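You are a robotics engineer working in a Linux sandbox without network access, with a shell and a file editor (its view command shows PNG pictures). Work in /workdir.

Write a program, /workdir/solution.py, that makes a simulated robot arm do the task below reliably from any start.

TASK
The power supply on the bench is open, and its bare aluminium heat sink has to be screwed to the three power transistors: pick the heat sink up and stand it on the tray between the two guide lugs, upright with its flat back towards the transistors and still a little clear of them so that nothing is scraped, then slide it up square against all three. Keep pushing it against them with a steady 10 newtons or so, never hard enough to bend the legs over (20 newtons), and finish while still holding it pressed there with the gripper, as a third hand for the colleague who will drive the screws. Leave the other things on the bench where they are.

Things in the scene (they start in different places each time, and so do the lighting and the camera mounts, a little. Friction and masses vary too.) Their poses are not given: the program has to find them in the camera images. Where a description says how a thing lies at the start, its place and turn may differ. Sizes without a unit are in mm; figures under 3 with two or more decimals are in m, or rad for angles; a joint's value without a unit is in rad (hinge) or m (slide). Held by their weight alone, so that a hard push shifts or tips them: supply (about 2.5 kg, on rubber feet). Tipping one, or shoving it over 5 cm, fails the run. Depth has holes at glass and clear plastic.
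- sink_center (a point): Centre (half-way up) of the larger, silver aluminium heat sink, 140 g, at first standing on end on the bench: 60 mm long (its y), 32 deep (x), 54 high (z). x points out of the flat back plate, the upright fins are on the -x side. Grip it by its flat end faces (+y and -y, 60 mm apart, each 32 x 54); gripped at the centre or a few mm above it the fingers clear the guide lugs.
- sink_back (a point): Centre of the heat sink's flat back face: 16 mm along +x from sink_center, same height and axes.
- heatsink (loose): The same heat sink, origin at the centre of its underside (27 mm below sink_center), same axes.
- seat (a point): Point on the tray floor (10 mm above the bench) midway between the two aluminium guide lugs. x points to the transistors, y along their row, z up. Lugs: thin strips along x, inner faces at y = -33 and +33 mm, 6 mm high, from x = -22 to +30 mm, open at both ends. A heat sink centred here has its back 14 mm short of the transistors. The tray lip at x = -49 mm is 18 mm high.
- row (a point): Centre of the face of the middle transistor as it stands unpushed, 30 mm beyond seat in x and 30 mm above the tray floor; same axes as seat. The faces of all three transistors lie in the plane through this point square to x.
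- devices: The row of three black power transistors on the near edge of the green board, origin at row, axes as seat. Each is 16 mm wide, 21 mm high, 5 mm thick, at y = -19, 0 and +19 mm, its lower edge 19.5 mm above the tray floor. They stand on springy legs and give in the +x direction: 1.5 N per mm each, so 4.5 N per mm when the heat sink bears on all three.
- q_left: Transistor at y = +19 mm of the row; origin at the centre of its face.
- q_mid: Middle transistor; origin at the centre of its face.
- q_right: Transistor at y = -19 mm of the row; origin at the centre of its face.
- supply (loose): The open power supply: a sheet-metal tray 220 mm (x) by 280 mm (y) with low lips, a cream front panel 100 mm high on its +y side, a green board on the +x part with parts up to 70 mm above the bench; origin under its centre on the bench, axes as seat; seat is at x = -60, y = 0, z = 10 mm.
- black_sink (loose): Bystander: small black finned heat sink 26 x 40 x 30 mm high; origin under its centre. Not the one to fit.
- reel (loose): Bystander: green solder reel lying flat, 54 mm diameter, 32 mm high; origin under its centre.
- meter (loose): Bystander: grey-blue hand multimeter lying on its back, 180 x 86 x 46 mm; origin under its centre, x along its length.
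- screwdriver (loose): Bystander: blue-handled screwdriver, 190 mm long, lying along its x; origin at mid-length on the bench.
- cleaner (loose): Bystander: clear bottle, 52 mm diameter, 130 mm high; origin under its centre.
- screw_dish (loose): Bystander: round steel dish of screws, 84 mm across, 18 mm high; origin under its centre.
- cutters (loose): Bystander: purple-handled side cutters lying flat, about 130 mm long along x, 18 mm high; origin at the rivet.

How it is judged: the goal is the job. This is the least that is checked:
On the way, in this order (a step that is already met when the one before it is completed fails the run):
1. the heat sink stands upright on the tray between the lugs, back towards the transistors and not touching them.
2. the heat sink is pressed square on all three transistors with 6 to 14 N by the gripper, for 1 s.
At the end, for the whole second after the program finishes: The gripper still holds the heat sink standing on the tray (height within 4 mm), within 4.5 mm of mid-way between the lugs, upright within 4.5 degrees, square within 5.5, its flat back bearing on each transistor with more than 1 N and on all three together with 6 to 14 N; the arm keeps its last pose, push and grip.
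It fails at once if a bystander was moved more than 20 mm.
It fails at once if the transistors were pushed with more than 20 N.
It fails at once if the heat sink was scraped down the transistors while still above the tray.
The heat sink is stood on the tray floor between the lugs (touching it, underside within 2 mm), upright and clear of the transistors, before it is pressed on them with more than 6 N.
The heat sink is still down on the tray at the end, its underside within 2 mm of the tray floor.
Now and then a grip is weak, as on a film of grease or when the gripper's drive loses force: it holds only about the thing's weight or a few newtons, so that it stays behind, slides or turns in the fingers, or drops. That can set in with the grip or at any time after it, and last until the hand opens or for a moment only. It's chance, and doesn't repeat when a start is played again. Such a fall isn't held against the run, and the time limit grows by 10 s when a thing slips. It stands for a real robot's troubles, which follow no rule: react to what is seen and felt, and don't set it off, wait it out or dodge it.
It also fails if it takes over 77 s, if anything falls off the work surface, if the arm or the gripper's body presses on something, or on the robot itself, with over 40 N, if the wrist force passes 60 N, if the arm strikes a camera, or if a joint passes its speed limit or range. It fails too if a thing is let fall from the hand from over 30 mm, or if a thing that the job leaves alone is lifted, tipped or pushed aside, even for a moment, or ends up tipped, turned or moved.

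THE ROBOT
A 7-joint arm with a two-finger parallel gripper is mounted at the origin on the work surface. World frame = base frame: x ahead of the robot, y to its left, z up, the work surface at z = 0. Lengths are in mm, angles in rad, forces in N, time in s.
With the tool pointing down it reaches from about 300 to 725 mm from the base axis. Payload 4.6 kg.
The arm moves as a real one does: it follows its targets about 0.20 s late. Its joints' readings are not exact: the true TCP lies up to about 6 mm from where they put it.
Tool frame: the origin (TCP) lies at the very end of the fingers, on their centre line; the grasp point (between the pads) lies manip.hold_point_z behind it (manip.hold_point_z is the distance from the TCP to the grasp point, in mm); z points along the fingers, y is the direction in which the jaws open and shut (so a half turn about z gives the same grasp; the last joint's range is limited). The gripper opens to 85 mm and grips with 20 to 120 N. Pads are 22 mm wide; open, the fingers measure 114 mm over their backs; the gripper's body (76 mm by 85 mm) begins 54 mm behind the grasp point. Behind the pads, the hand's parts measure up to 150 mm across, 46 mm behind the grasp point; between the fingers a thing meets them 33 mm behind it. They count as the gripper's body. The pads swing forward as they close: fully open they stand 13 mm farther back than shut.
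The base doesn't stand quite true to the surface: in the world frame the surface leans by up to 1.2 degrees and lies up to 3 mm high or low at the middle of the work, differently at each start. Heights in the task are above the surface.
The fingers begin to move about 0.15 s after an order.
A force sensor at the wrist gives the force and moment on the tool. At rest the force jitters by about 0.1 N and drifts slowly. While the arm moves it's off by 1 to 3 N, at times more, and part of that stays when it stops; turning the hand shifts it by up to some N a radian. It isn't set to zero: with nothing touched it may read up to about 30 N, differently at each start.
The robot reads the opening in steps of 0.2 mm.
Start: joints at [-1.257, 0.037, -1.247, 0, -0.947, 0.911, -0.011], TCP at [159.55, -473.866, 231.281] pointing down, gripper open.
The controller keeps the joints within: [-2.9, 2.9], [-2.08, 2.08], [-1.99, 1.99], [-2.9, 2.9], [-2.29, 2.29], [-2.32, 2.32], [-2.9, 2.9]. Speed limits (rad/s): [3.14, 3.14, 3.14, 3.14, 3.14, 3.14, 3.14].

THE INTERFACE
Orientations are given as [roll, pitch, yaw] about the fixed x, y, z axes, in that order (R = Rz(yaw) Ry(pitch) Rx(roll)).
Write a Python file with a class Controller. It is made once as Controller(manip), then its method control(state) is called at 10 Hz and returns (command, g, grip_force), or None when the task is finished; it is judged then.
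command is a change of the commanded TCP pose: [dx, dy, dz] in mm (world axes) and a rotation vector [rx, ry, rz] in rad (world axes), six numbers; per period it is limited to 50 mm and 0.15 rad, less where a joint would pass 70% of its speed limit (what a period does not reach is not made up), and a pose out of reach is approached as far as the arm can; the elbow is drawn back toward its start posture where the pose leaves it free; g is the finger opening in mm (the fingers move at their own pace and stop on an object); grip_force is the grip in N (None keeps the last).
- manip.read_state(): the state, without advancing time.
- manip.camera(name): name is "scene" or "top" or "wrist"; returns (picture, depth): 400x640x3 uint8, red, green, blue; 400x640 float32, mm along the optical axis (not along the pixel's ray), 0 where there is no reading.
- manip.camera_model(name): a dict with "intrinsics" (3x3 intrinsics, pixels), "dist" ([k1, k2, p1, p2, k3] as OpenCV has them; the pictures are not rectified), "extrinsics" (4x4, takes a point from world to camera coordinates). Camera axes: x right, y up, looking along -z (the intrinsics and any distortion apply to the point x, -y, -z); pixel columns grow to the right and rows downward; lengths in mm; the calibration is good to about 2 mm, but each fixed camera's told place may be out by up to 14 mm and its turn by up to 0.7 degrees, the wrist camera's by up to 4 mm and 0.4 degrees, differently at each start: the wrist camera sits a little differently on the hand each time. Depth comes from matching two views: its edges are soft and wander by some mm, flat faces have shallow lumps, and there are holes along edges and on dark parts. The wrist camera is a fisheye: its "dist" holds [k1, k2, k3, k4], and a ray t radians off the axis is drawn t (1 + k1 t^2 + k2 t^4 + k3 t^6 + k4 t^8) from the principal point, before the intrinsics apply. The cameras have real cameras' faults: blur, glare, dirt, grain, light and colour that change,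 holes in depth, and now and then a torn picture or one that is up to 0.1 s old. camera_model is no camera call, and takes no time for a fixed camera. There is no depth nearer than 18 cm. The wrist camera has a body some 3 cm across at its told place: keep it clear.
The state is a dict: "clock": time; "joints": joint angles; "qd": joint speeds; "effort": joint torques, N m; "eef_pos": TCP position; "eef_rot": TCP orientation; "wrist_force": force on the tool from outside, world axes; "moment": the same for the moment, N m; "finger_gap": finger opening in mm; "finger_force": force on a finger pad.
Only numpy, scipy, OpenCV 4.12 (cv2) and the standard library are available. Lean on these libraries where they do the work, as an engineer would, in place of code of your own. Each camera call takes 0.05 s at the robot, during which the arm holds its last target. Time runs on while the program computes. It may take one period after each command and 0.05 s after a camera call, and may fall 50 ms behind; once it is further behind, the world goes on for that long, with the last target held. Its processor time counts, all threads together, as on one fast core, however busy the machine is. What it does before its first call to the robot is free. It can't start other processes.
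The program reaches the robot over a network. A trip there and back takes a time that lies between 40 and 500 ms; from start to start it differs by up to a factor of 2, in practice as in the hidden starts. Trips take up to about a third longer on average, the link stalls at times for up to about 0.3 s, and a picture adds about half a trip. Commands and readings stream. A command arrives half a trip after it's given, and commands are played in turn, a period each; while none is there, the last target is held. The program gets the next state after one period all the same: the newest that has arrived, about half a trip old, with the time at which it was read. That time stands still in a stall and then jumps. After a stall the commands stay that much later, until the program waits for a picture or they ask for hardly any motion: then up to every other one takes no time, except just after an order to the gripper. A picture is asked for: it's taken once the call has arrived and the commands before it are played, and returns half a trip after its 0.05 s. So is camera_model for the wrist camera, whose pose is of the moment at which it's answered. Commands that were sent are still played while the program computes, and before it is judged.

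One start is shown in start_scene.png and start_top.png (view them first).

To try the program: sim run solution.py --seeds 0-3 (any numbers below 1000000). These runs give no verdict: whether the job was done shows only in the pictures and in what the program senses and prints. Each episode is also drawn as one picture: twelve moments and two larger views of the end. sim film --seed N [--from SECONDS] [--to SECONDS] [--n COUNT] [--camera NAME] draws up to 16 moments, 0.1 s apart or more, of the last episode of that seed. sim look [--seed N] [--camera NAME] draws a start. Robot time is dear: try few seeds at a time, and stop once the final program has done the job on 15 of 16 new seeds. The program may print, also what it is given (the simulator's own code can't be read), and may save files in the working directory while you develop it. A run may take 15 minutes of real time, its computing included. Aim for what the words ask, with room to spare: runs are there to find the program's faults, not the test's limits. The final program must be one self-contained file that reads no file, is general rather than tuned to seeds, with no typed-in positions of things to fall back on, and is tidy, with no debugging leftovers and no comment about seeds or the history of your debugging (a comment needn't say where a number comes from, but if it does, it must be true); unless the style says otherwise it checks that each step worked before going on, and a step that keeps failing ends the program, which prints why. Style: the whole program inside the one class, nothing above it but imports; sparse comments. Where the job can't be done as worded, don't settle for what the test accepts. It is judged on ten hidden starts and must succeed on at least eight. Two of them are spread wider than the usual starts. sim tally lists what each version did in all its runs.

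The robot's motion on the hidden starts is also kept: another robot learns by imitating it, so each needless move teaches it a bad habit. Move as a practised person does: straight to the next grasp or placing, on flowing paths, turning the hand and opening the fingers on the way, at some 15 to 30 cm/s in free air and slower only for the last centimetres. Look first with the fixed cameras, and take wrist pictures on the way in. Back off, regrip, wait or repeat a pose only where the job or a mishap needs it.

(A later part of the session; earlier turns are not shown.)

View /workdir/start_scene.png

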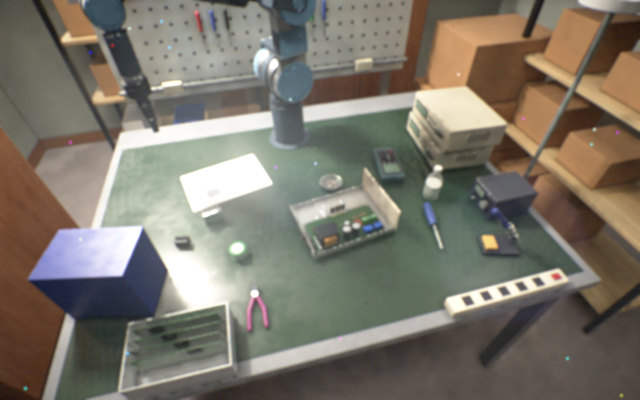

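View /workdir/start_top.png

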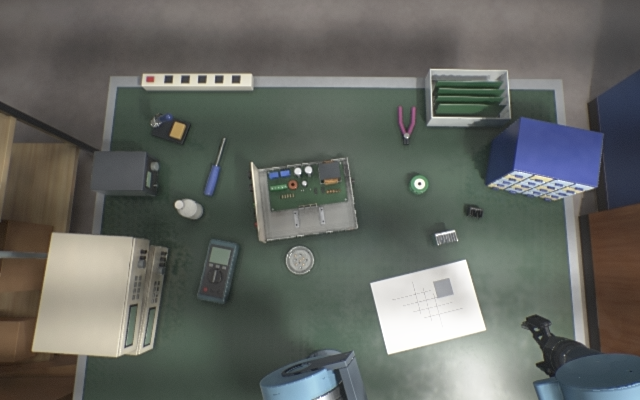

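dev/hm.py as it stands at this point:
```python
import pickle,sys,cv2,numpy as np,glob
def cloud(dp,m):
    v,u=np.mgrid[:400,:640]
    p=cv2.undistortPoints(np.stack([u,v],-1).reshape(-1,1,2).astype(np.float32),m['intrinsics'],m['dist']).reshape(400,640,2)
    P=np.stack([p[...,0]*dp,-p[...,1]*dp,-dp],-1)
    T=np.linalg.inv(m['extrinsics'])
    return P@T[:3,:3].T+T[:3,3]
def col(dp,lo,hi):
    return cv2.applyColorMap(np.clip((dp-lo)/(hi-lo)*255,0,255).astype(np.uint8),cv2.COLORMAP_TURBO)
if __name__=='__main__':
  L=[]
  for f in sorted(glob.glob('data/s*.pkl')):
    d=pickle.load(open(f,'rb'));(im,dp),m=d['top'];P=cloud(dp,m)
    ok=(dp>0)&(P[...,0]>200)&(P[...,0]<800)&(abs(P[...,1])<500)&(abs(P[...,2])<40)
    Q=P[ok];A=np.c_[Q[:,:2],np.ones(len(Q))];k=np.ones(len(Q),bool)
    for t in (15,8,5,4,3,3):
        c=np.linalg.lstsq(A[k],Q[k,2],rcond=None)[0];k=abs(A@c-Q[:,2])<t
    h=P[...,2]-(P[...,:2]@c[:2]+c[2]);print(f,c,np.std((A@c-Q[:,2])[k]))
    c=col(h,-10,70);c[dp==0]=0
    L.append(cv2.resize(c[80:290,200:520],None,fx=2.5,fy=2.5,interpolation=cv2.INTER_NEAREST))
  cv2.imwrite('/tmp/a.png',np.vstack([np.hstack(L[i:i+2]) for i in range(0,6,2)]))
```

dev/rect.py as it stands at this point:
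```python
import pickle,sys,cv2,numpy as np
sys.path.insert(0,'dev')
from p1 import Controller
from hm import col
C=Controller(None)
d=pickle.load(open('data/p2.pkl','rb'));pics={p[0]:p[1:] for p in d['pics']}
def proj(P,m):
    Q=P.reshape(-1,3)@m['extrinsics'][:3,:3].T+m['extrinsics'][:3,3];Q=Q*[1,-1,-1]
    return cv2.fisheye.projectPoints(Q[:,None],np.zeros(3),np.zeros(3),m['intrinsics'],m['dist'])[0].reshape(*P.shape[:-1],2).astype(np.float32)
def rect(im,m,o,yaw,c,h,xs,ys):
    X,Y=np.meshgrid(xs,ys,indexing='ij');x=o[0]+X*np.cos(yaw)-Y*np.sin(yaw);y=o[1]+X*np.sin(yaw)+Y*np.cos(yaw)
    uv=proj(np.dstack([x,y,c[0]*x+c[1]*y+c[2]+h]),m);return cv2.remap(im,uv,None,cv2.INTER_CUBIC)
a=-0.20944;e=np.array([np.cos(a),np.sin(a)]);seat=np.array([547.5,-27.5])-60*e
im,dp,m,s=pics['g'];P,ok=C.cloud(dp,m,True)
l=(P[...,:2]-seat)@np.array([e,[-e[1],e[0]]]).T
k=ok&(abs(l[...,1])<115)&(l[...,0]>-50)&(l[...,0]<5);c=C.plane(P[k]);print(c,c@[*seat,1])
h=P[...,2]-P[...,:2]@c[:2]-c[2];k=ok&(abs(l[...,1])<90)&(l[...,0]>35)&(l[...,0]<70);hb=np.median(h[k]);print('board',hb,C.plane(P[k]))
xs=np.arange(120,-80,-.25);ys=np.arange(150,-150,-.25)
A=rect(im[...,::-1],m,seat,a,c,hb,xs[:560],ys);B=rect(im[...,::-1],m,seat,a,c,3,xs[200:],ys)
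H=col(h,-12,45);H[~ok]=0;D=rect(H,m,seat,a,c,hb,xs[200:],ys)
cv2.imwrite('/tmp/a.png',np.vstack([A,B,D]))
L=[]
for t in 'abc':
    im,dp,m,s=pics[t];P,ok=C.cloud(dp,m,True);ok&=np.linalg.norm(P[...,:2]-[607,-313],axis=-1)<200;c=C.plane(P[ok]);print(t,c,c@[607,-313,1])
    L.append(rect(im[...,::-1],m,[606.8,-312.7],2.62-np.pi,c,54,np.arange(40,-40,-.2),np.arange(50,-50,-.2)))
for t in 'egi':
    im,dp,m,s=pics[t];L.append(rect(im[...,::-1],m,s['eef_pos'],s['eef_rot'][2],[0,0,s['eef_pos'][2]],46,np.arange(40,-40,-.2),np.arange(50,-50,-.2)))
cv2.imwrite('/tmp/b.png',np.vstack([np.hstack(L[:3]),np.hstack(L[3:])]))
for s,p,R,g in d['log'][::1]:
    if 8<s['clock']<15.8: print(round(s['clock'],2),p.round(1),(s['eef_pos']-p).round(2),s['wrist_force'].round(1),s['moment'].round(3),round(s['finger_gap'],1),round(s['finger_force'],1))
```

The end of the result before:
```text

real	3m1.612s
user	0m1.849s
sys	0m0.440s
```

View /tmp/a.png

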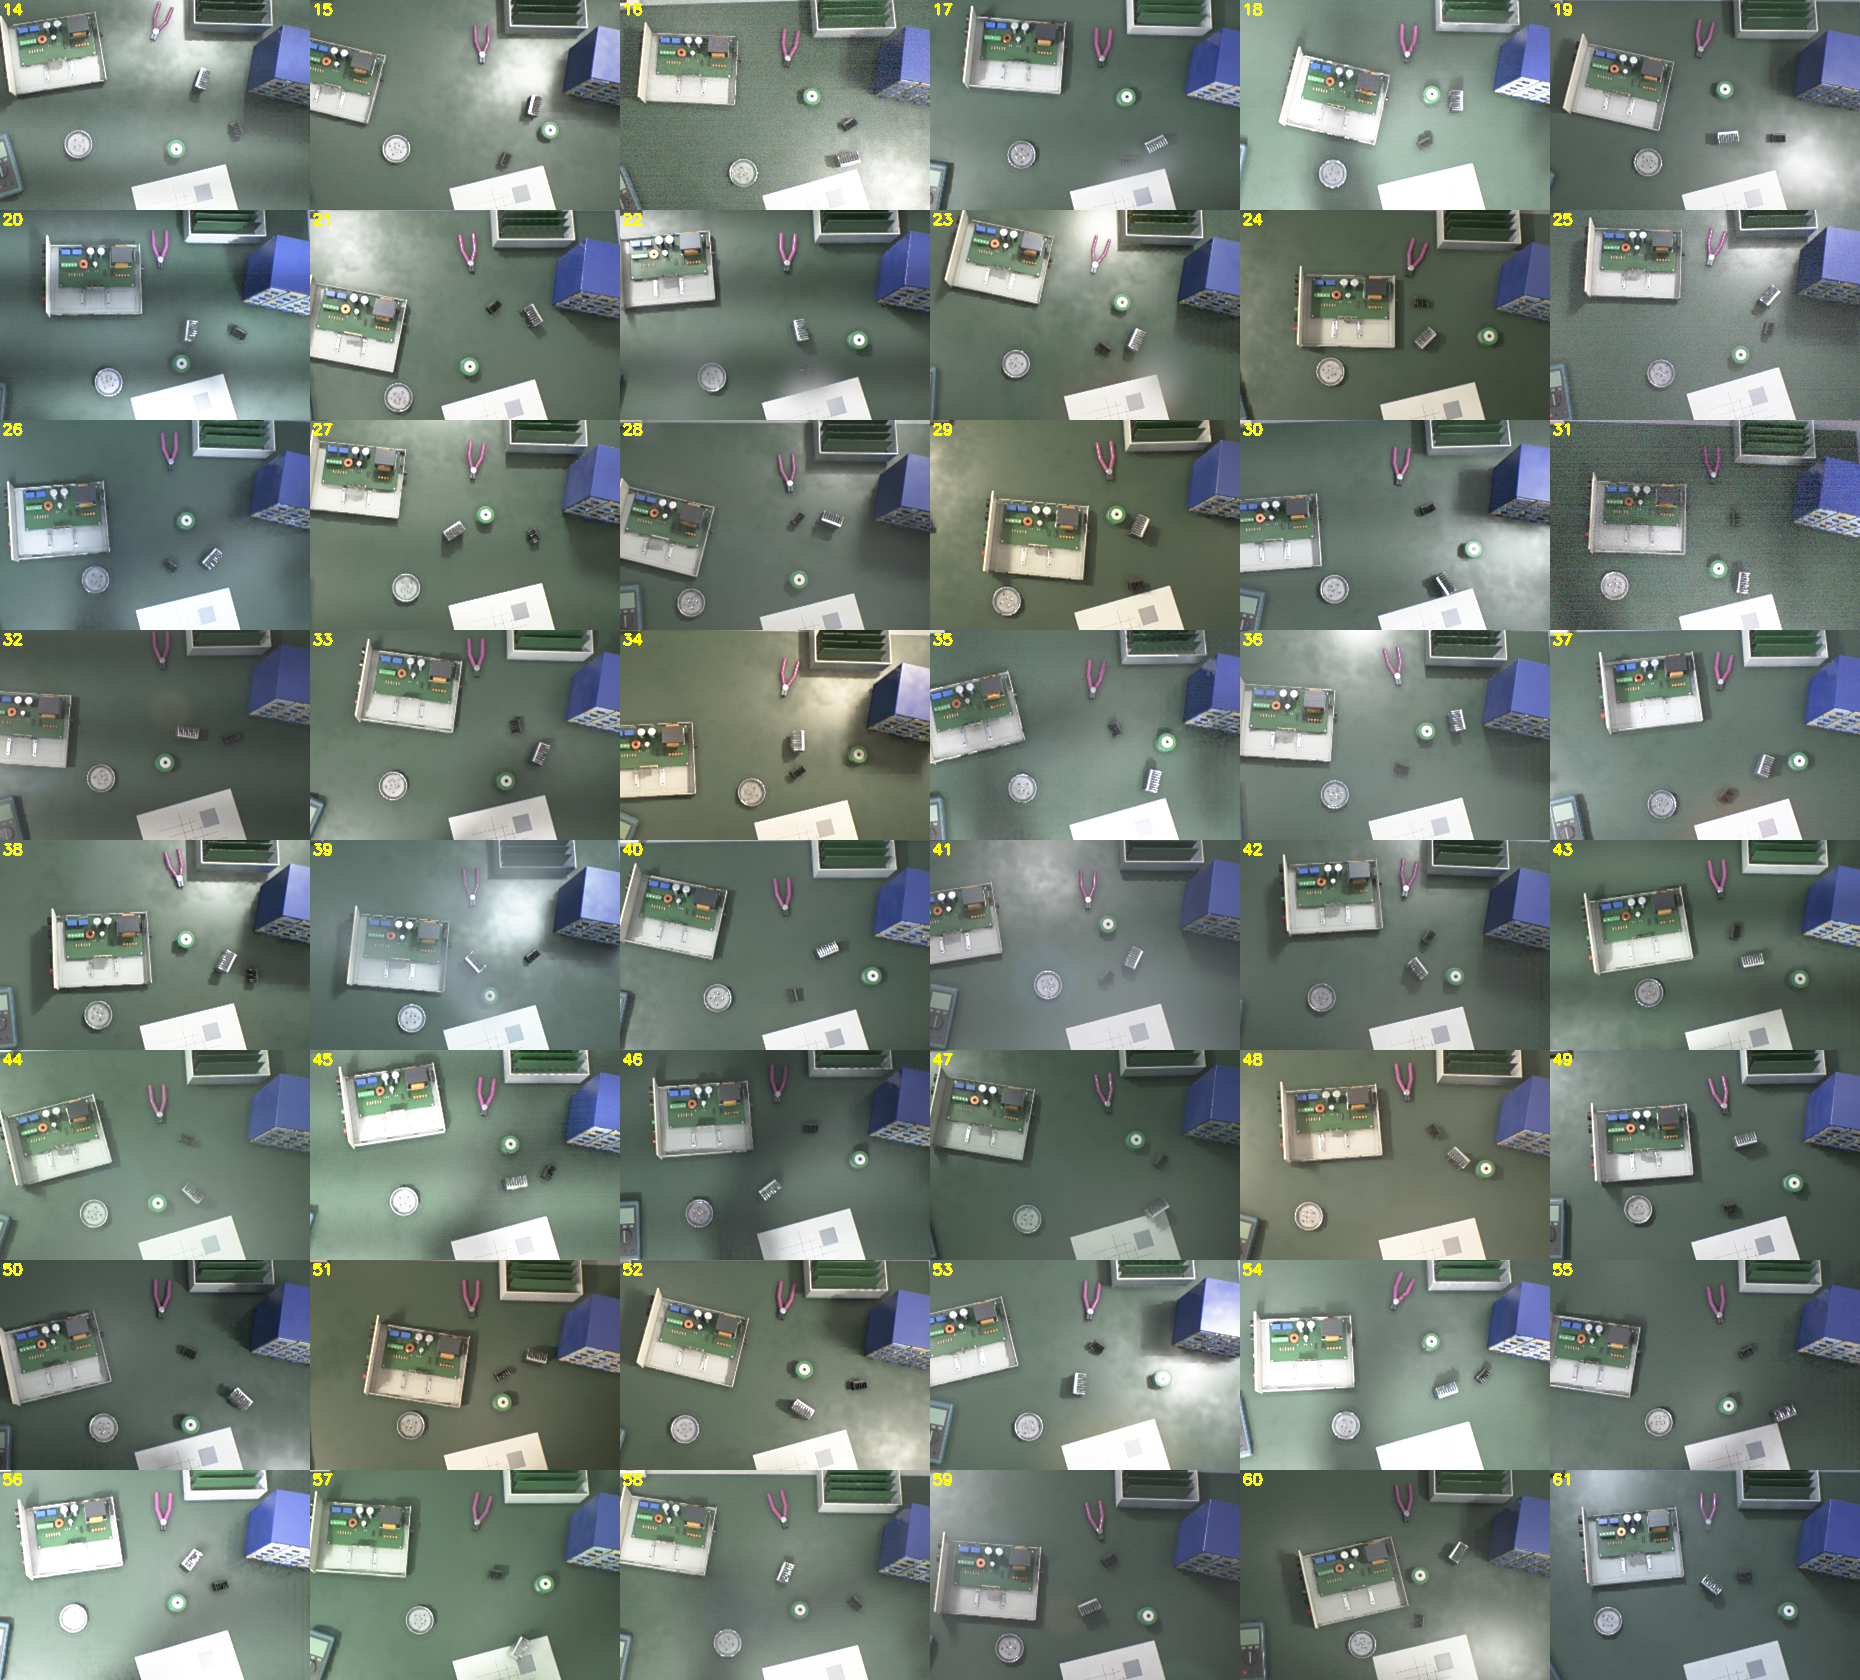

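```bash
cd /workdir; cat > solution.py <<'E'
import cv2
import numpy as np
from scipy import ndimage, optimize
from scipy.spatial.transform import Rotation
from scipy.special import comb


class Controller:
    """Picks up the heat sink, stands it between the lugs and holds it on the transistors.

    Frames are 4x4 matrices with z up. The hand frame is the tool frame turned half round its
    x axis; the wrist camera is on its +x side, which is also the side of the sink's back.
    Hand targets are vectors [x, y, z, yaw, tilt_x, tilt_y], so that yaw can pass +-pi.
    """

    SINK_LENGTH, SINK_HALF_DEPTH, SINK_HEIGHT = 60.0, 16.0, 54.0
    SEAT_IN_SUPPLY = (-60.0, 0.0, 10.0)
    TOUCH_X = 14.0  # sink's x from the seat when its back meets the transistors
    STAND_X = 4.0
    GRASP_POINT = (2.0, 0.0, 31.0)
    PAD_SETBACK = 5.0  # at a 60 mm opening
    OPEN, SHUT, GRIP = 76.0, 48.0, 40.0
    PUSH, FLOOR_LOAD = 10.3, 2.0
    WRIST_RANGE = 2.86
    SPEED, ACCEL, MM_PER_RAD = 270.0, 700.0, 200.0
    ATTEMPTS = 4

    class Failure(Exception):
        pass

    class Lost(Exception):
        """The sink is no longer in the fingers."""

    def __init__(self, manip):
        cv2.setNumThreads(1)
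        self.manip = manip
        self.opening = 85.0
        self.holding = False
        self.job = self.work()

    def control(self, state):
        self.state = state
        try:
            return next(self.job), self.opening, self.GRIP
        except StopIteration:
            return None
        except self.Failure as why:
            print(f"Stopped: {why}")
            return None

    # ---- the job

    def work(self):
        self.target = self.vector(self.hand())
        self.survey()
        for _ in range(self.ATTEMPTS):
            try:
                yield from self.pick()
                yield from self.carry()
                yield from self.stand()
                yield from self.press()
                return
            except self.Lost as why:
                print(f"{why}; picking it up again")
                self.holding = False
                self.sink = self.level(self.hand() @ self.held)
        raise self.Failure("the heat sink keeps getting away")

    def pick(self):
        self.opening = self.OPEN
        yield from self.look_at_sink()
        grasp = self.grasp_target()
        over = grasp[:3] - self.sink[:3, 2] * grasp[2] + self.sink[:3, 2] * self.sink[2, 3]
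        via = [over + self.sink[:3, 2] * height for height in (90, 75)]
        yield from self.move(grasp, via, speed=180, turn=(0, 0.45), brake=350)
        yield from self.grip()

    def look_at_sink(self):
        for _ in range(4):
            view = self.vector(self.level(self.sink) @ self.shift(-5, 0, 120))
            yield from self.move(self.within_wrist_range(view), turn=(0, 0.95))
            yield from self.settle(2.0)
            guess = self.sink
            if not self.find_sink(self.wrist_shot()):
                continue
            turn = abs(self.grasp_target()[3] - self.target[3])
            if turn < 0.6 and np.linalg.norm((self.sink - guess)[:2, 3]) < 45:
                return
        raise self.Failure("no upright heat sink is seen where it should be")

    def grasp_target(self):
        lean = self.shift(*self.GRASP_POINT) @ self.frame([0, 0, 0, 0, 0, -self.lean])
        tcp = self.shift(0, 0, -self.manip.hold_point_z - self.PAD_SETBACK)
        return self.within_wrist_range(self.vector(self.sink @ lean @ tcp))

    def grip(self):
        for _ in range(3):
            yield from self.settle(3.0)
            self.opening = self.SHUT
            yield from self.until(lambda: self.state["finger_force"] > self.GRIP / 2, 15)
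            yield from self.until(self.is_square_in_hand, 6)
            gap = self.state["finger_gap"]
            self.held = np.linalg.inv(self.hand()) @ self.sink
            if gap < self.SINK_LENGTH - 5:
                raise self.Lost("The fingers missed the heat sink")
            if self.is_square_in_hand() and self.state["finger_force"] > self.GRIP / 2:
                pitch = np.arctan2(self.held[0, 2], self.held[2, 2])
                self.held = self.frame([self.held[0, 3], 0, self.held[2, 3], 0, 0, pitch])
                self.holding = True
                return
            if not self.is_square_in_hand():
                # Caught by its corners, as at the end of the wrist's range: twist it into range.
                twist = np.array([0, 0, 0, -0.3 * np.sign(self.wrist_turn(self.target)), 0, 0])
                yield from self.move(self.target + twist)
                yield from self.settle(1.0)
                self.sink = self.hand() @ self.held
            yield from self.release()
            self.find_sink_between_fingers(self.wrist_shot())
            yield from self.move(self.grasp_target())
        raise self.Failure("no firm, square grip on the heat sink")

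    def is_square_in_hand(self):
        return self.state["finger_gap"] < self.SINK_LENGTH + 0.6

    def release(self):
        self.holding = False
        self.opening = self.OPEN
        yield from self.until(lambda: self.state["finger_gap"] > self.OPEN - 3, 20)

    def carry(self):
        view = self.vector(self.seat @ self.shift(-8, 0, 94))
        start, rise = self.target[:3], np.array([0, 0, view[2] - self.target[2]])
        via = [start + rise * 0.9, start + rise * 1.1, start + rise * 1.1]
        yield from self.move(view, via, turn=(0.12, 0.97))
        for _ in range(3):
            yield from self.settle(1.5)
            shot = self.wrist_shot()
            if self.find_seat(shot):
                self.slipped = self.find_held_sink(shot)
                return
        raise self.Failure("the lugs and transistors are not seen")

    def sink_at(self, x, z):
        """Hand target that has the held sink upright at (x, 0, z) from the seat."""
        return self.vector(self.seat @ self.shift(x, 0, z) @ np.linalg.inv(self.held))

    def sink_from_seat(self):
        return (np.linalg.inv(self.seat) @ self.hand() @ self.held)[:3, 3]

    def stand(self):
        x, clear = (-4.0, 8.0) if self.slipped else (self.STAND_X, 2.5)
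        via = [self.sink_at(x, height)[:3] for height in (60, 45)]
        yield from self.move(self.sink_at(x, clear), via, speed=160, turn=(0, 0.4), brake=250)
        yield from self.settle(0.8)
        yield from self.tare()
        z = clear
        while self.force()[2] < self.FLOOR_LOAD * 0.75 and z > -clear - 1.5:
            z -= 0.3
            yield from self.step(self.sink_at(x, z))
        felt = self.force()[2] >= self.FLOOR_LOAD * 0.75
        self.floor = self.sink_from_seat()[2] if felt else 0.0
        if self.slipped or not felt or self.floor > 3.0:
            yield from self.step(self.sink_at(x, self.floor))
            yield from self.regrip("The heat sink has slid in the fingers")

    def regrip(self, why):
        print(f"{why}; gripping it afresh")
        guess = self.level(self.hand() @ self.held)
        yield from self.release()
        yield from self.settle(1.0)
        self.sink = guess
        self.find_sink_between_fingers(self.wrist_shot())
        place = np.linalg.inv(self.seat) @ self.sink
        if abs(place[1, 3]) > 3.5 or place[0, 0] < np.cos(0.12):
            raise self.Lost("The heat sink does not stand between the lugs")
        yield from self.move(self.grasp_target(), speed=60)
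        yield from self.settle(0.8)
        yield from self.tare()
        yield from self.grip()
        self.held[1, 3] = (np.linalg.inv(self.hand()) @ self.seat)[1, 3]
        self.floor = self.sink_from_seat()[2]

    def press(self):
        for _ in range(3):
            x, z, steady = self.sink_from_seat()[0], self.floor, 0
            for _ in range(150):
                push, load = -self.force()[0], self.force()[2]
                if x < self.TOUCH_X - 1 and push < 3:
                    x += 1.2
                else:
                    x += np.clip(0.04 * (self.PUSH - push), -0.6, 0.4)
                z += np.clip(0.012 * (load - self.FLOOR_LOAD), -0.05, 0.1)
                yield from self.step(self.sink_at(x, z))
                travel = self.sink_from_seat()[0] - self.TOUCH_X
                steady = steady + 1 if abs(push - self.PUSH) < 1.2 else 0
                if steady >= 15:
                    if travel < -3:
                        raise self.Failure("the heat sink is caught short of the transistors")
                    print(f"Holding the heat sink on the transistors with {push:.1f} N")
                    return
                if travel > 6.5 and push < self.PUSH - 2:
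                    break
            else:
                raise self.Failure("the push does not become steady")
            self.held[0, 3] -= travel
            yield from self.regrip("The heat sink slides in the fingers under the push")
        raise self.Failure("the grip keeps giving way under the push")

    # ---- motion and touch

    def step(self, target):
        if self.holding and self.state["finger_gap"] < self.SINK_LENGTH - 5:
            raise self.Lost("The heat sink slipped out of the fingers")
        if self.holding and np.linalg.norm(self.state["qd"]) < 0:
            pass
        turn = self.frame(target)[:3, :3] @ self.frame(self.target)[:3, :3].T
        command = np.r_[target[:3] - self.target[:3], Rotation.from_matrix(turn).as_rotvec()]
        self.target = target
        yield command

    def move(self, goal, via=(), speed=SPEED, turn=(0, 1), brake=ACCEL):
        """Follows a Bezier curve to the goal, turning over the given share of its length."""
        knots = np.array([self.target[:3], *via, goal[:3]])
        u, k, n = np.linspace(0, 1, 200)[:, None], np.arange(len(knots)), len(knots) - 1
        line = (comb(n, k) * u**k * (1 - u) ** (n - k)) @ knots
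        along = np.r_[0, np.cumsum(np.linalg.norm(np.diff(line, axis=0), axis=1) + 1e-6)]
        share = np.clip((along / along[-1] - turn[0]) / (turn[1] - turn[0]), 0, 1)
        share = share * share * (3 - 2 * share)
        path = np.c_[line, self.target[3:] + share[:, None] * (goal - self.target)[3:]]
        ds = np.linalg.norm(np.diff(path, axis=0) * np.repeat([1, self.MM_PER_RAD], 3), axis=1) + 1e-6
        s = np.cumsum(ds) - ds / 2
        pace = np.minimum(speed, np.sqrt(2 * np.minimum(self.ACCEL * s, brake * (ds.sum() - s))))
        t = np.r_[0, np.cumsum(ds / pace)]
        for now in np.linspace(0, t[-1], int(t[-1] * 10) + 2)[1:]:
            yield from self.step(np.array([np.interp(now, t, column) for column in path.T]))

    def until(self, condition, periods):
        for _ in range(periods):
            if condition():
                return True
            yield from self.step(self.target)
        return condition()

    def settle(self, within):
        def arrived():
            error = np.linalg.inv(self.frame(self.target)) @ self.hand()
            turn = Rotation.from_matrix(error[:3, :3]).magnitude()
            return max(np.linalg.norm(error[:3, 3]), 100 * turn) < within

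        if not (yield from self.until(arrived, 15)):
            if np.linalg.norm(self.state["eef_pos"] - self.target[:3]) > 8:
                raise self.Failure("the arm does not reach its target")

    def tare(self):
        readings = [self.state["wrist_force"]]
        for _ in range(2):
            yield from self.step(self.target)
            readings.append(self.state["wrist_force"])
        self.zero = np.mean(readings, axis=0)

    def force(self):
        return (self.state["wrist_force"] - self.zero) @ self.seat[:3, :3]

    # ---- frames

    @staticmethod
    def frame(v):
        T = np.eye(4)
        T[:3, :3] = (Rotation.from_rotvec([v[4], v[5], 0]) * Rotation.from_rotvec([0, 0, v[3]])).as_matrix()
        T[:3, 3] = v[:3]
        return T

    @classmethod
    def shift(cls, x, y, z, yaw=0.0):
        return cls.frame([x, y, z, yaw, 0, 0])

    @staticmethod
    def vector(T):
        """The inverse of frame, with the yaw that lies within half a turn of the arm's heading."""
        tilt = Rotation.align_vectors(T[:3, 2], [0, 0, 1])[0]
        x_axis = tilt.inv().apply(T[:3, 0])
        heading = np.arctan2(T[1, 3], T[0, 3])
        turn = (np.arctan2(x_axis[1], x_axis[0]) - heading + np.pi) % (2 * np.pi) - np.pi
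        return np.r_[T[:3, 3], heading + turn, tilt.as_rotvec()[:2]]

    @staticmethod
    def wrist_turn(v):
        return v[3] - np.arctan2(v[1], v[0])

    def within_wrist_range(self, v):
        turn = self.wrist_turn(v)
        return v + [0, 0, 0, np.clip(turn, -self.WRIST_RANGE, self.WRIST_RANGE) - turn, 0, 0]

    def hand(self):
        T = np.eye(4)
        T[:3, :3] = Rotation.from_euler("xyz", self.state["eef_rot"]).as_matrix() * [1, -1, -1]
        T[:3, 3] = self.state["eef_pos"]
        return T

    def on_plane(self, plane, T):
        """T stood upright on the plane z = plane . (x, y, 1)."""
        x, y, _, yaw = self.vector(T)[:4]
        return self.frame([x, y, plane @ [x, y, 1], yaw, plane[1], -plane[0]])

    def level(self, T):
        """T stood upright on what lies below it, the tray or the bench."""
        x, y = (np.linalg.inv(self.seat) @ T)[:2, 3] + self.SEAT_IN_SUPPLY[:2]
        if abs(x) < 110 and abs(y) < 140:
            normal = self.seat[:3, 2]
            return self.on_plane(np.r_[-normal[:2], normal @ self.seat[:3, 3]] / normal[2], T)
        return self.on_plane(self.bench, T)

    # ---- pictures

    def shot(self, name, model, pose):
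        picture, depth = self.manip.camera(name)
        self.state = self.manip.read_state()
        return dict(model, fisheye=name == "wrist", pose=pose(), depth=depth, picture=picture)

    def wrist_shot(self):
        return self.shot("wrist", self.wrist_model, lambda: self.hand() @ self.mount)

    @staticmethod
    def project(shot, points):
        p = (points - shot["pose"][:3, 3]) @ shot["pose"][:3, :3] * [1, -1, -1]
        flat = (p[..., :2] / np.maximum(p[..., 2:], 1)).reshape(-1, 1, 2)
        K, dist = shot["intrinsics"], np.asarray(shot["dist"], float)
        if shot["fisheye"]:
            pixels = cv2.fisheye.distortPoints(flat, K, dist[:4])
        else:
            pixels = cv2.projectPoints(p.reshape(-1, 3), np.zeros(3), np.zeros(3), K, dist)[0]
        return pixels.reshape(*points.shape[:-1], 2).astype(np.float32)

    @staticmethod
    def cloud(shot):
        """World point for each pixel, NaN where there is no depth."""
        v, u = np.nonzero(shot["depth"])
        points = np.full((*shot["depth"].shape, 3), np.nan, np.float32)
        if len(v):
            undistort = cv2.fisheye.undistortPoints if shot["fisheye"] else cv2.undistortPoints
            pixels = np.c_[u, v].astype(np.float32)[:, None]
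            flat = undistort(pixels, shot["intrinsics"], np.asarray(shot["dist"], float))[:, 0]
            rays = np.c_[flat, np.ones(len(v))] * [1, -1, -1]
            seen = rays * shot["depth"][v, u, None] @ shot["pose"][:3, :3].T + shot["pose"][:3, 3]
            points[v, u] = np.where(np.abs(flat).max(1, keepdims=True) < 2, seen, np.nan)
        return points

    @staticmethod
    def local(T, points):
        return (points - T[:3, 3]) @ T[:3, :3]

    def fit_plane(self, points):
        if len(points) < 300:
            return None
        points = points[:: len(points) // 5000 + 1]
        A, z = np.c_[points[:, :2], np.ones(len(points))], points[:, 2]
        inside = np.abs(z - np.percentile(z, 35)) < 15
        for limit in (8, 5, 4, 3, 2.5, 2.5):
            plane = np.linalg.lstsq(A[inside], z[inside], rcond=None)[0]
            inside = np.abs(A @ plane - z) < limit
        return plane

    def unwarp(self, shot, image, T, height, reach, pitch):
        """The image laid out on the plane at a height in frame T: rows along x, columns along y."""
        n = int(reach / pitch) // 4 * 4 + 4
        x, y = np.mgrid[-n : n + 1 : 4, -n : n + 1 : 4] * pitch
        pixels = self.project(shot, np.dstack([x, y, np.full(x.shape, height)]) @ T[:3, :3].T + T[:3, 3])
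        pixels = cv2.warpAffine(pixels, np.diag([4.0, 4.0, 0])[:2], (2 * n + 1, 2 * n + 1))
        return cv2.remap(image.astype(np.float32), pixels, None, cv2.INTER_LINEAR, borderMode=cv2.BORDER_REPLICATE)

    def match(self, shot, layers, T, size, reach, angles, pitch, allowed=None):
        """Finds a flat pattern near frame T by correlation; returns its frame and mean score.

        Each layer is (image, height of the pattern in T, pattern(x, y), blur in mm, weight).
        """
        half = np.round(np.array(size) / pitch).astype(int)
        x, y = np.mgrid[-4 * half[0] : 4 * half[0] + 1, -4 * half[1] : 4 * half[1] + 1] * pitch / 4
        views = []
        for image, height, pattern, blur, weight in layers:
            template = cv2.GaussianBlur(pattern(x, y).astype(np.float32), None, 4 * blur / pitch)[::4, ::4]
            view = self.unwarp(shot, image, T, height, reach + np.hypot(*size), pitch)
            views.append((view, np.ascontiguousarray(template), weight))
        span = half + int(reach / pitch)
        places = np.mgrid[half[0] - span[0] : span[0] - half[0] + 1, half[1] - span[1] : span[1] - half[1] + 1] * pitch
        best = (-np.inf, T)
        for angle in angles:
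            c, s = np.cos(angle), np.sin(angle)
            R = np.array([[c, s], [-s, c]])
            total = 0
            for view, template, weight in views:
                warp = np.c_[R, len(view) // 2 - R @ span[::-1]]
                turned = cv2.warpAffine(view, warp, tuple(2 * span[::-1] + 1), flags=cv2.INTER_LINEAR | cv2.WARP_INVERSE_MAP)
                total = total + weight * cv2.matchTemplate(turned, template, cv2.TM_CCOEFF_NORMED)
            i, j = np.unravel_index(np.argmax(total), total.shape)
            if total[i, j] > best[0]:
                best = (total[i, j], T @ self.shift(0, 0, 0, angle) @ self.shift(*places[:, i, j], 0))
        return best[1], best[0] / sum(layer[4] for layer in layers)

    @staticmethod
    def gray(shot):
        return cv2.cvtColor(shot["picture"], cv2.COLOR_RGB2GRAY).astype(np.float32)

    @staticmethod
    def filled(heights):
        holes = np.isnan(heights)
        return heights[tuple(ndimage.distance_transform_edt(holes, return_distances=False, return_indices=True))]

    # ---- what the things look like from above

    @staticmethod
    def comb_top(x, y):
        fins = np.abs((y + 3.6) % 7.2 - 3.6) < 1.1
        return (np.abs(x) < 16) & (np.abs(y) < 30) & ((x > 10) | fins)

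    @staticmethod
    def comb_relief(x, y):
        return ((np.abs(x) < 16) & (np.abs(y) < 30)) * np.where(x > 10, 1.0, 0.8)

    @staticmethod
    def supply_relief(x, y):
        tray = (np.abs(x) < 110) & (np.abs(y) < 140)
        lip = tray & ((np.abs(x) > 107) | (np.abs(y) > 135))
        board = tray & (x > -24) & (y < 112) & (y > -124)
        row = (np.abs(x + 27.5) < 3) & (np.abs(y) < 27)
        return np.select([lip | row, board, tray], [25, 22, 10])

    # ---- finding things

    def survey(self):
        self.wrist_model = self.manip.camera_model("wrist")
        self.mount = np.linalg.inv(self.wrist_model["extrinsics"] @ self.hand())
        model = self.manip.camera_model("top")
        for _ in range(3):
            if self.find_both(self.shot("top", model, lambda: np.linalg.inv(model["extrinsics"]))):
                return
        raise self.Failure("the supply and the heat sink are not both seen from above")

    def find_both(self, shot):
        points = self.cloud(shot)
        radius = np.hypot(points[..., 0], points[..., 1])
        workspace = (radius > 250) & (radius < 800) & (points[..., 0] > 150)
        plane = self.fit_plane(points[workspace])
        if plane is None:
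            return False
        middle = self.on_plane(plane, self.shift(500, 0, 0))
        heights = self.filled(self.local(middle, points)[..., 2])

        layers = [(np.clip(heights, 0, 27), 15, self.supply_relief, 3, 1)]
        supply, _ = self.match(shot, layers, middle, (130, 160), 320, np.radians(np.arange(-180, 180, 6)), 8)
        supply, score = self.match(shot, layers, supply, (130, 160), 14, np.radians(np.arange(-5, 5.1, 0.5)), 2)

        on_supply = (np.abs(self.local(supply, points)[..., :2]) < (120, 150)).all(-1)
        loose = workspace & ~on_supply & (heights > 26) & (heights < 66)
        labels, count = ndimage.label(ndimage.binary_opening(ndimage.binary_closing(loose), np.ones((3, 3))))
        best, sink = 25.0, None
        for index, box in enumerate(ndimage.find_objects(labels), 1):
            blob = (labels[box] == index) & loose[box]
            if blob.sum() > 50:
                centre, sides, angle = cv2.minAreaRect(points[box][blob][:, :2])
                top = np.percentile(heights[box][blob], 85)
                misfit = np.sum(((np.r_[sorted(sides), top] - (35, 61, 50)) / (6, 6, 5)) ** 2)
                if misfit < best:
                    yaw = np.radians(angle + 90 * (sides[0] > sides[1]))
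                    best, sink = misfit, self.on_plane(plane, self.shift(*centre, 0, yaw))
        if sink is None or score < 0.6:
            return False
        layers = [
            (self.gray(shot), self.SINK_HEIGHT, self.comb_top, 1.8, 1),
            (np.clip(heights, 0, 56), self.SINK_HEIGHT, self.comb_relief, 2, 1),
        ]
        angles = np.radians(np.arange(-10, 11, 2))
        sink, _ = self.match(shot, layers, sink, (22, 36), 6, np.r_[angles, angles + np.pi], 1)
        self.lean = self.choose_lean(self.local(sink, points[(heights > 70) & (heights < 230)]))

        # The camera's height is known less well than the bench's, which is near z = 0.
        self.bench = plane - [0, 0, middle[2, 3]]
        self.sink = self.on_plane(self.bench, sink)
        self.seat = self.on_plane(self.bench, supply) @ self.shift(*self.SEAT_IN_SUPPLY)
        self.aligned = False
        return True

    def choose_lean(self, tall):
        """Least lean about the sink's length that keeps hand and camera off tall neighbours."""
        tall = tall[np.hypot(tall[:, 0], tall[:, 1]) < 160]
        boxes = [((0, 0, 160), (38, 43, 106)), ((0, 0, 60), (20, 72, 25))]
        camera = self.mount[:3, 3] - (0, 0, self.manip.hold_point_z + self.PAD_SETBACK)

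        def clearance(lean):
            p = self.local(self.shift(*self.GRASP_POINT) @ self.frame([0, 0, 0, 0, 0, -lean]), tall)
            gaps = [np.linalg.norm(np.maximum(np.abs(p - mid) - half, 0), axis=1) for mid, half in boxes]
            gaps.append(np.linalg.norm(p - camera, axis=1) - 22)
            return np.sort(np.r_[np.min(gaps, axis=0), [99] * 4])[3]

        return max(np.radians([0, 10, -10, 20]), key=lambda lean: min(clearance(lean), 10))

    def find_sink(self, shot):
        points = self.cloud(shot)
        guess = self.sink
        if not self.aligned:
            plane = self.fit_plane(points[np.linalg.norm(points[..., :2] - guess[:2, 3], axis=-1) < 170])
            if plane is None:
                return False
            self.bench = plane
            guess = self.on_plane(plane, guess)
        relief = np.nan_to_num(np.clip(self.local(guess, points)[..., 2] / self.SINK_HEIGHT, 0, 1), nan=0.5)
        layers = [
            (self.gray(shot), self.SINK_HEIGHT, self.comb_top, 1.0, 1),
            (relief, self.SINK_HEIGHT, self.comb_relief, 1.5, 0.7),
        ]
        near = np.radians(np.arange(-9, 10, 3))
        angles = np.radians(np.arange(0, 360, 4)) if self.aligned else np.r_[near, near + np.pi]
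        sink, _ = self.match(shot, layers, guess, (22, 36), 90 if self.aligned else 45, angles, 1.5)
        sink, score = self.match(shot, layers, self.level(sink), (22, 36), 4, np.radians(np.arange(-3, 3.1, 0.5)), 0.5)
        if score < 0.45:
            return False
        if not self.aligned:
            # The top camera's error is much the same at the supply as at the sink.
            self.seat[:2, 3] += (sink - guess)[:2, 3]
            self.seat = self.on_plane(self.bench, self.seat) @ self.shift(0, 0, self.SEAT_IN_SUPPLY[2])
            self.aligned = True
        self.sink = sink
        return True

    def find_sink_between_fingers(self, shot):
        gray = self.gray(shot)
        detail = gray - cv2.GaussianBlur(gray, None, 6)
        layers = [(detail, self.SINK_HEIGHT, self.comb_top, 0.6, 1)]
        sink, score = self.match(shot, layers, self.sink, (20, 33), 9, np.radians(np.arange(-15, 15.1, 1)), 0.5)
        if score < 0.25:
            raise self.Lost("The heat sink is not seen between the fingers")
        self.sink = sink

    def seat_layers(self, shot, heights):
        gray = self.gray(shot)
        low = np.clip(self.filled(np.where(heights < 14, heights, np.nan)), -2, 10)
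        # Patterns are drawn about a point 10 mm beyond the seat.
        board = lambda x, y: x > 26
        lugs = lambda x, y: (np.abs(np.abs(y) - 34) < 1) & (x > -32) & (x < 20)
        row = lambda x, y: (np.abs(x - 22.5) < 2.5) & (np.abs(y) < 27) & (np.abs(np.abs(y) - 9.5) > 1.5)
        screws = lambda x, y: np.hypot(np.abs(x + 6) - 18, np.abs(y) - 41) < 2.2
        ridges = cv2.morphologyEx(low.astype(np.float32), cv2.MORPH_TOPHAT, np.ones((1, 7)))
        spots = cv2.morphologyEx(gray, cv2.MORPH_BLACKHAT, np.ones((1, 7)))
        spots = np.minimum(spots, cv2.morphologyEx(gray, cv2.MORPH_BLACKHAT, np.ones((7, 1))))
        return [
            (low, 9.5, board, 1, 2),
            (ridges, 6, lugs, 1, 1),
            (np.nan_to_num(heights) > 28, 40.5, row, 1, 0.6),
            (spots, 2, screws, 1, 0.6),
        ]

    def find_seat(self, shot):
        points = self.cloud(shot)
        x, y, z = np.moveaxis(self.local(self.seat, points), -1, 0)
        floor = (x > -35) & (x < 15) & (np.abs(y) < 110) & (np.abs(z) < 8)
        if floor.sum() < 300:
            return False
        seat = self.seat @ self.shift(0, 0, np.median(z[floor]))
        layers = self.seat_layers(shot, z - np.median(z[floor]))
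        centre, _ = self.match(shot, layers, seat @ self.shift(10, 0, 0), (34, 60), 24, np.radians([-3, 0, 3]), 1)
        centre, _ = self.match(shot, layers[:1], centre, (34, 80), 2, np.radians(np.arange(-3, 3.1, 0.25)), 0.5)
        centre, score = self.match(shot, layers, centre, (34, 60), 5, [0], 0.5)
        if score < 0.5:
            return False
        seat = centre @ self.shift(-10, 0, 0)
        x, y, z = np.moveaxis(self.local(seat, points), -1, 0)
        self.seat = seat @ self.shift(0, 0, np.nanmedian(z[(np.abs(x) < 20) & (np.abs(y) < 28)]))
        return True

    def find_held_sink(self, shot):
        """Fits the sink's edges in the picture. Updates its place in the hand; True if it slid."""
        hand = shot["pose"] @ np.linalg.inv(self.mount)
        t = np.linspace(0.08, 0.92, 12)[:, None]
        # (start, end, direction across the edge)
        edges = [((16, -30, 54), (16, 30, 54), (1, 0, 0)), ((10, -30, 54), (10, 30, 54), (1, 0, 0))]
        edges += [((16, -30, 0), (16, 30, 0), (1, 0, 0))]
        edges += [((16, y, 0), (16, y, 54), (0, 1, 0)) for y in (-30, 30)]
        edges += [((10, y, 54), (16, y, 54), (0, 1, 0)) for y in (-30, 30)]
        model = np.array([[(1 - t) * a + t * b + side * np.array(n) for a, b, n in edges] for side in (0.7, -0.7)])
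        model = model - self.GRASP_POINT
        pivot = hand @ self.held @ self.shift(*self.GRASP_POINT)
        image = np.dstack([cv2.GaussianBlur(np.log(self.gray(shot) + 20), None, 0.7), cv2.GaussianBlur((shot["depth"] == 0).astype(np.float32), None, 1.2)])

        def cost(guesses):
            x, y, z, pitch = np.reshape(guesses, (4, -1, 1, 1, 1))
            c, s = np.cos(pitch), np.sin(pitch)
            a, b, d = np.moveaxis(model, -1, 0)
            moved = np.stack([c * a + s * d + x, b + y, c * d - s * a + z], -1)
            pixels = self.project(shot, moved @ pivot[:3, :3].T + pivot[:3, 3])
            seen = cv2.remap(image, pixels.reshape(len(moved), -1, 2), None, cv2.INTER_LINEAR).reshape(*moved.shape[:-1], 2)
            steps = seen[:, 0] - seen[:, 1]
            contrast = np.abs(steps[..., 0].reshape(len(moved), -1, 3, 4).mean(-1)).mean(-1)
            return -(np.tanh(contrast / 0.2) @ [1, 1, 0.7, 1, 1, 0.5, 0.5] - 2.5 * steps[:, 2, :, 1].mean(-1))

        def fit(bounds, size):
            return optimize.differential_evolution(
                cost, bounds, popsize=size, maxiter=30, tol=0, seed=0, polish=False, vectorized=True, updating="deferred"
            )

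        stayed = fit([(-3, 3), (-5.5, 5.5), (-3.5, 2), (-0.04, 0.04)], 12)
        slid = fit([(-8, 8), (-5.5, 5.5), (-30, 2), (-0.6, 0.6)], 30)
        self.debug = (stayed.x, stayed.fun, slid.x, slid.fun)
        if slid.fun < stayed.fun - 0.5:
            x, y, z, pitch = slid.x
            change = self.shift(*self.GRASP_POINT) @ self.frame([x, y, z, 0, 0, pitch]) @ np.linalg.inv(self.shift(*self.GRASP_POINT))
            self.held = self.held @ change
            return True
        self.held = self.held @ self.shift(0, stayed.x[1], 0)
        return False
E
cat > dev/off.py <<'E'
import pickle,sys,cv2,numpy as np,glob,time
sys.path.insert(0,'.')
from solution import Controller as C
np.set_printoptions(precision=2,suppress=True,linewidth=160)
class M: hold_point_z=18.7
def mk():
    c=C(M());d=pickle.load(open('data/s0_862.pkl','rb'));c.state=d['s'];c.wrist_model=d['wrist'][1]
    c.mount=np.linalg.inv(c.wrist_model['extrinsics']@c.hand())
    om=c.match
    def m(*a,**k):
        t=time.process_time();r=om(*a,**k)
        if c.v: print('   match',show(r[0]),round(float(r[1]),3),'%.3fs'%(time.process_time()-t))
        return r
    c.match=m;c.v=True
    return c
def sh(im,dp,m,f): return dict(m,fisheye=f,pose=np.linalg.inv(m['extrinsics']),depth=dp,picture=im)
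def show(T): return C.vector(T)*[1,1,1,57.3,57.3,57.3]
if __name__=='__main__':
  for f in sorted(glob.glob('data/s*.pkl')):
    d=pickle.load(open(f,'rb'));(im,dp),m=d['top'];c=mk();t=time.process_time()
    print(f,c.find_both(sh(im,dp,m,False)),show(c.sink),show(c.seat),c.lean,time.process_time()-t)
  d=pickle.load(open('data/p2.pkl','rb'));p={p[0]:p[1:] for p in d['pics']};c=mk()
  c.find_both(sh(*p['top'][:3],False));t=time.process_time()
  print(c.find_sink(sh(*p['b'][:3],True)),show(c.sink),time.process_time()-t)
  print(c.find_sink(sh(*p['a'][:3],True)),show(c.sink))
  c.find_sink_between_fingers(sh(*p['d'][:3],True))
  c.state=p['e'][3];held=np.linalg.inv(c.hand())@c.sink;print(show(held))
  for k in 'gh':
    t=time.process_time();print(c.find_seat(sh(*p[k][:3],True)),show(c.seat),time.process_time()-t)
  for k in 'fghi':
    c.held=held.copy();t=time.process_time();print(c.find_held_sink(sh(*p[k][:3],True)),c.debug,time.process_time()-t)
E
OMP_NUM_THREADS=1 python3 dev/off.py
```

```text
   match [706.78 -27.59   6.16 -12.     0.75   0.25] 0.742 0.038s
   match [707.75 -23.71   6.21 -14.     0.75   0.25] 0.769 0.079s
Traceback (most recent call last):
  File "/workdir/dev/off.py", line 21, in <module>
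    print(f,c.find_both(sh(im,dp,m,False)),show(c.sink),show(c.seat),c.lean,time.process_time()-t)
            ~~~~~~~~~~~^^^^^^^^^^^^^^^^^^^
  File "/workdir/solution.py", line 459, in find_both
    centre, sides, angle = cv2.minAreaRect(points[box][blob][:, :2])
                           ~~~~~~~~~~~~~~~^^^^^^^^^^^^^^^^^^^^^^^^^^
cv2.error: OpenCV(4.12.0) /io/opencv/modules/imgproc/src/convhull.cpp:143: error: (-215:Assertion failed) total >= 0 && (depth == CV_32F || depth == CV_32S) in function 'convexHull'
```

```bash
cd /workdir; sed -i 's/cv2.minAreaRect(points\[box\]\[blob\]\[:, :2\])/cv2.minAreaRect(points[box][blob][:, :2].copy())/' solution.py; python3 - <<'E'
s=open('solution.py').read()
s=s.replace('''        if self.holding and np.linalg.norm(self.state["qd"]) < 0:
            pass
''','')
open('solution.py','w').write(s)
E
OMP_NUM_THREADS=1 python3 dev/off.py
```

```text
   match [706.78 -27.59   6.16 -12.     0.75   0.25] 0.742 0.028s
   match [707.75 -23.71   6.21 -14.     0.75   0.25] 0.769 0.065s
   match [ 555.93 -167.41    5.    -73.03    0.75    0.25] 0.899 0.035s
data/s0_862.pkl True [ 555.93 -167.41   -2.45  -73.03    0.75    0.25] [649.57  -9.32   9.21 -14.     0.75   0.25] 0.0 0.302027289
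   match [489.64 182.13  -1.78 -12.    -0.47   0.03] 0.801 0.021s
   match [488.55 186.47  -1.81 -12.5   -0.47   0.03] 0.809 0.046s
   match [ 521.03 -452.62    3.39 -203.38   -0.47    0.03] 0.816 0.034s
data/s11_.pkl True [ 521.03 -452.62    3.69 -203.38   -0.47    0.03] [429.98 199.53   8.41 -12.5   -0.47   0.03] 0.0 0.2728349189999999
   match [546.46 -50.76  11.13 -12.     0.94  -0.4 ] 0.783 0.035s
   match [542.15 -51.96  11.08 -11.     0.94  -0.4 ] 0.81 0.076s
   match [ 625.73 -308.41    7.45  -27.1     0.94   -0.4 ] 0.857 0.040s
data/s2_.pkl True [ 625.73 -308.41   -4.19  -27.1     0.94   -0.4 ] [483.19 -40.68   9.21 -11.     0.94  -0.4 ] 0.0 0.328642278
   match [500.    88.     9.07   0.    -0.29   0.76] 0.783 0.025s
   match [500.07  90.     9.06  -2.    -0.29   0.76] 0.815 0.066s
   match [ 514.77 -232.35   10.52  -33.42   -0.29    0.76] 0.837 0.035s
data/s6_.pkl True [ 514.77 -232.35    0.99  -33.42   -0.29    0.76] [440.24  92.14  10.32  -2.    -0.29   0.76] 0.0 0.2906064260000001
   match [525.1   85.83   3.72  -6.     0.87  -0.98] 0.782 0.025s
   match [521.13  86.32   3.66  -7.     0.87  -0.98] 0.799 0.063s
   match [ 378.78 -402.68   -6.22   22.33    0.87   -0.98] 0.851 0.038s
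data/s7_.pkl True [ 378.78 -402.68   -8.2    22.33    0.87   -0.98] [461.41  93.49  10.77  -7.     0.87  -0.98] 0.0 0.29732942399999995
   match [597.56  66.56  -4.04   6.    -0.51   0.75] 0.782 0.025s
   match [595.    70.22  -4.04   8.5   -0.51   0.75] 0.802 0.062s
   match [ 535.03 -164.64   -1.16  -22.43   -0.51    0.75] 0.849 0.035s
data/s9_.pkl True [ 535.03 -164.64    1.02  -22.43   -0.51    0.75] [535.79  61.44   8.99   8.5   -0.51   0.75] 0.0 0.2896318130000002
   match [546.46 -50.76  11.13 -12.     0.94  -0.4 ] 0.783 0.024s
   match [542.15 -51.96  11.08 -11.     0.94  -0.4 ] 0.81 0.059s
   match [ 625.73 -308.41    7.45  -27.1     0.94   -0.4 ] 0.857 0.035s
   match [ 612.13 -310.93   -9.15  -30.1     0.72    0.41] 0.758 0.014s
   match [ 611.01 -310.89   -9.14  -28.6     0.72    0.41] 0.766 0.056s
True [ 611.01 -310.89   -9.14  -28.6     0.72    0.41] 0.11796720400000016
   match [ 611.01 -310.89   -9.14  -28.6     0.72    0.41] 0.792 0.144s
   match [ 611.01 -310.89   -9.14  -29.1     0.72    0.41] 0.79 0.055s
True [ 611.01 -310.89   -9.14  -29.1     0.72    0.41]
   match [ 611.04 -309.77   -9.13  -28.1     0.72    0.41] 0.56 0.057s
[ 1.83  4.94 -8.48  1.61  0.43  0.79]
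   match [479.01 -20.87   5.2  -11.     0.72   0.41] 0.754 0.038s
   match [478.6  -22.83   5.18 -11.75   0.72   0.41] 0.869 0.125s
   match [479.11 -20.38   5.21 -11.75   0.72   0.41] 0.77 0.120s
True [469.32 -18.34   5.15 -11.75   0.72   0.41] 0.34395316200000003
   match [479.11 -20.38   5.28 -11.75   0.72   0.41] 0.692 0.038s
   match [479.19 -22.44   5.25 -12.     0.72   0.41] 0.885 0.111s
   match [479.11 -20.38   5.28 -12.     0.72   0.41] 0.689 0.111s
True [469.33 -18.3    5.24 -12.     0.72   0.41] 0.31967246000000005
False (array([-0.4 , -5.  , -1.33,  0.  ]), np.float64(-4.62132311463356), array([-0.45, -5.01, -1.38,  0.  ]), np.float64(-4.618010711669922)) 0.18116547000000027
False (array([-0.61, -5.26, -1.73, -0.  ]), np.float64(-3.600829413533211), array([ -0.07,  -3.18, -28.44,   0.32]), np.float64(-2.784864854067564)) 0.18170788200000043
False (array([-0.72, -5.24, -2.26, -0.01]), np.float64(-5.985234308242798), array([-0.74, -5.24, -2.52, -0.01]), np.float64(-5.9802183389663695)) 0.17762910600000037
False (array([-0.76, -5.2 , -2.4 , -0.01]), np.float64(-5.814789187908173), array([-0.88, -5.29, -2.5 , -0.  ]), np.float64(-5.8110993802547455)) 0.17420973299999964
```

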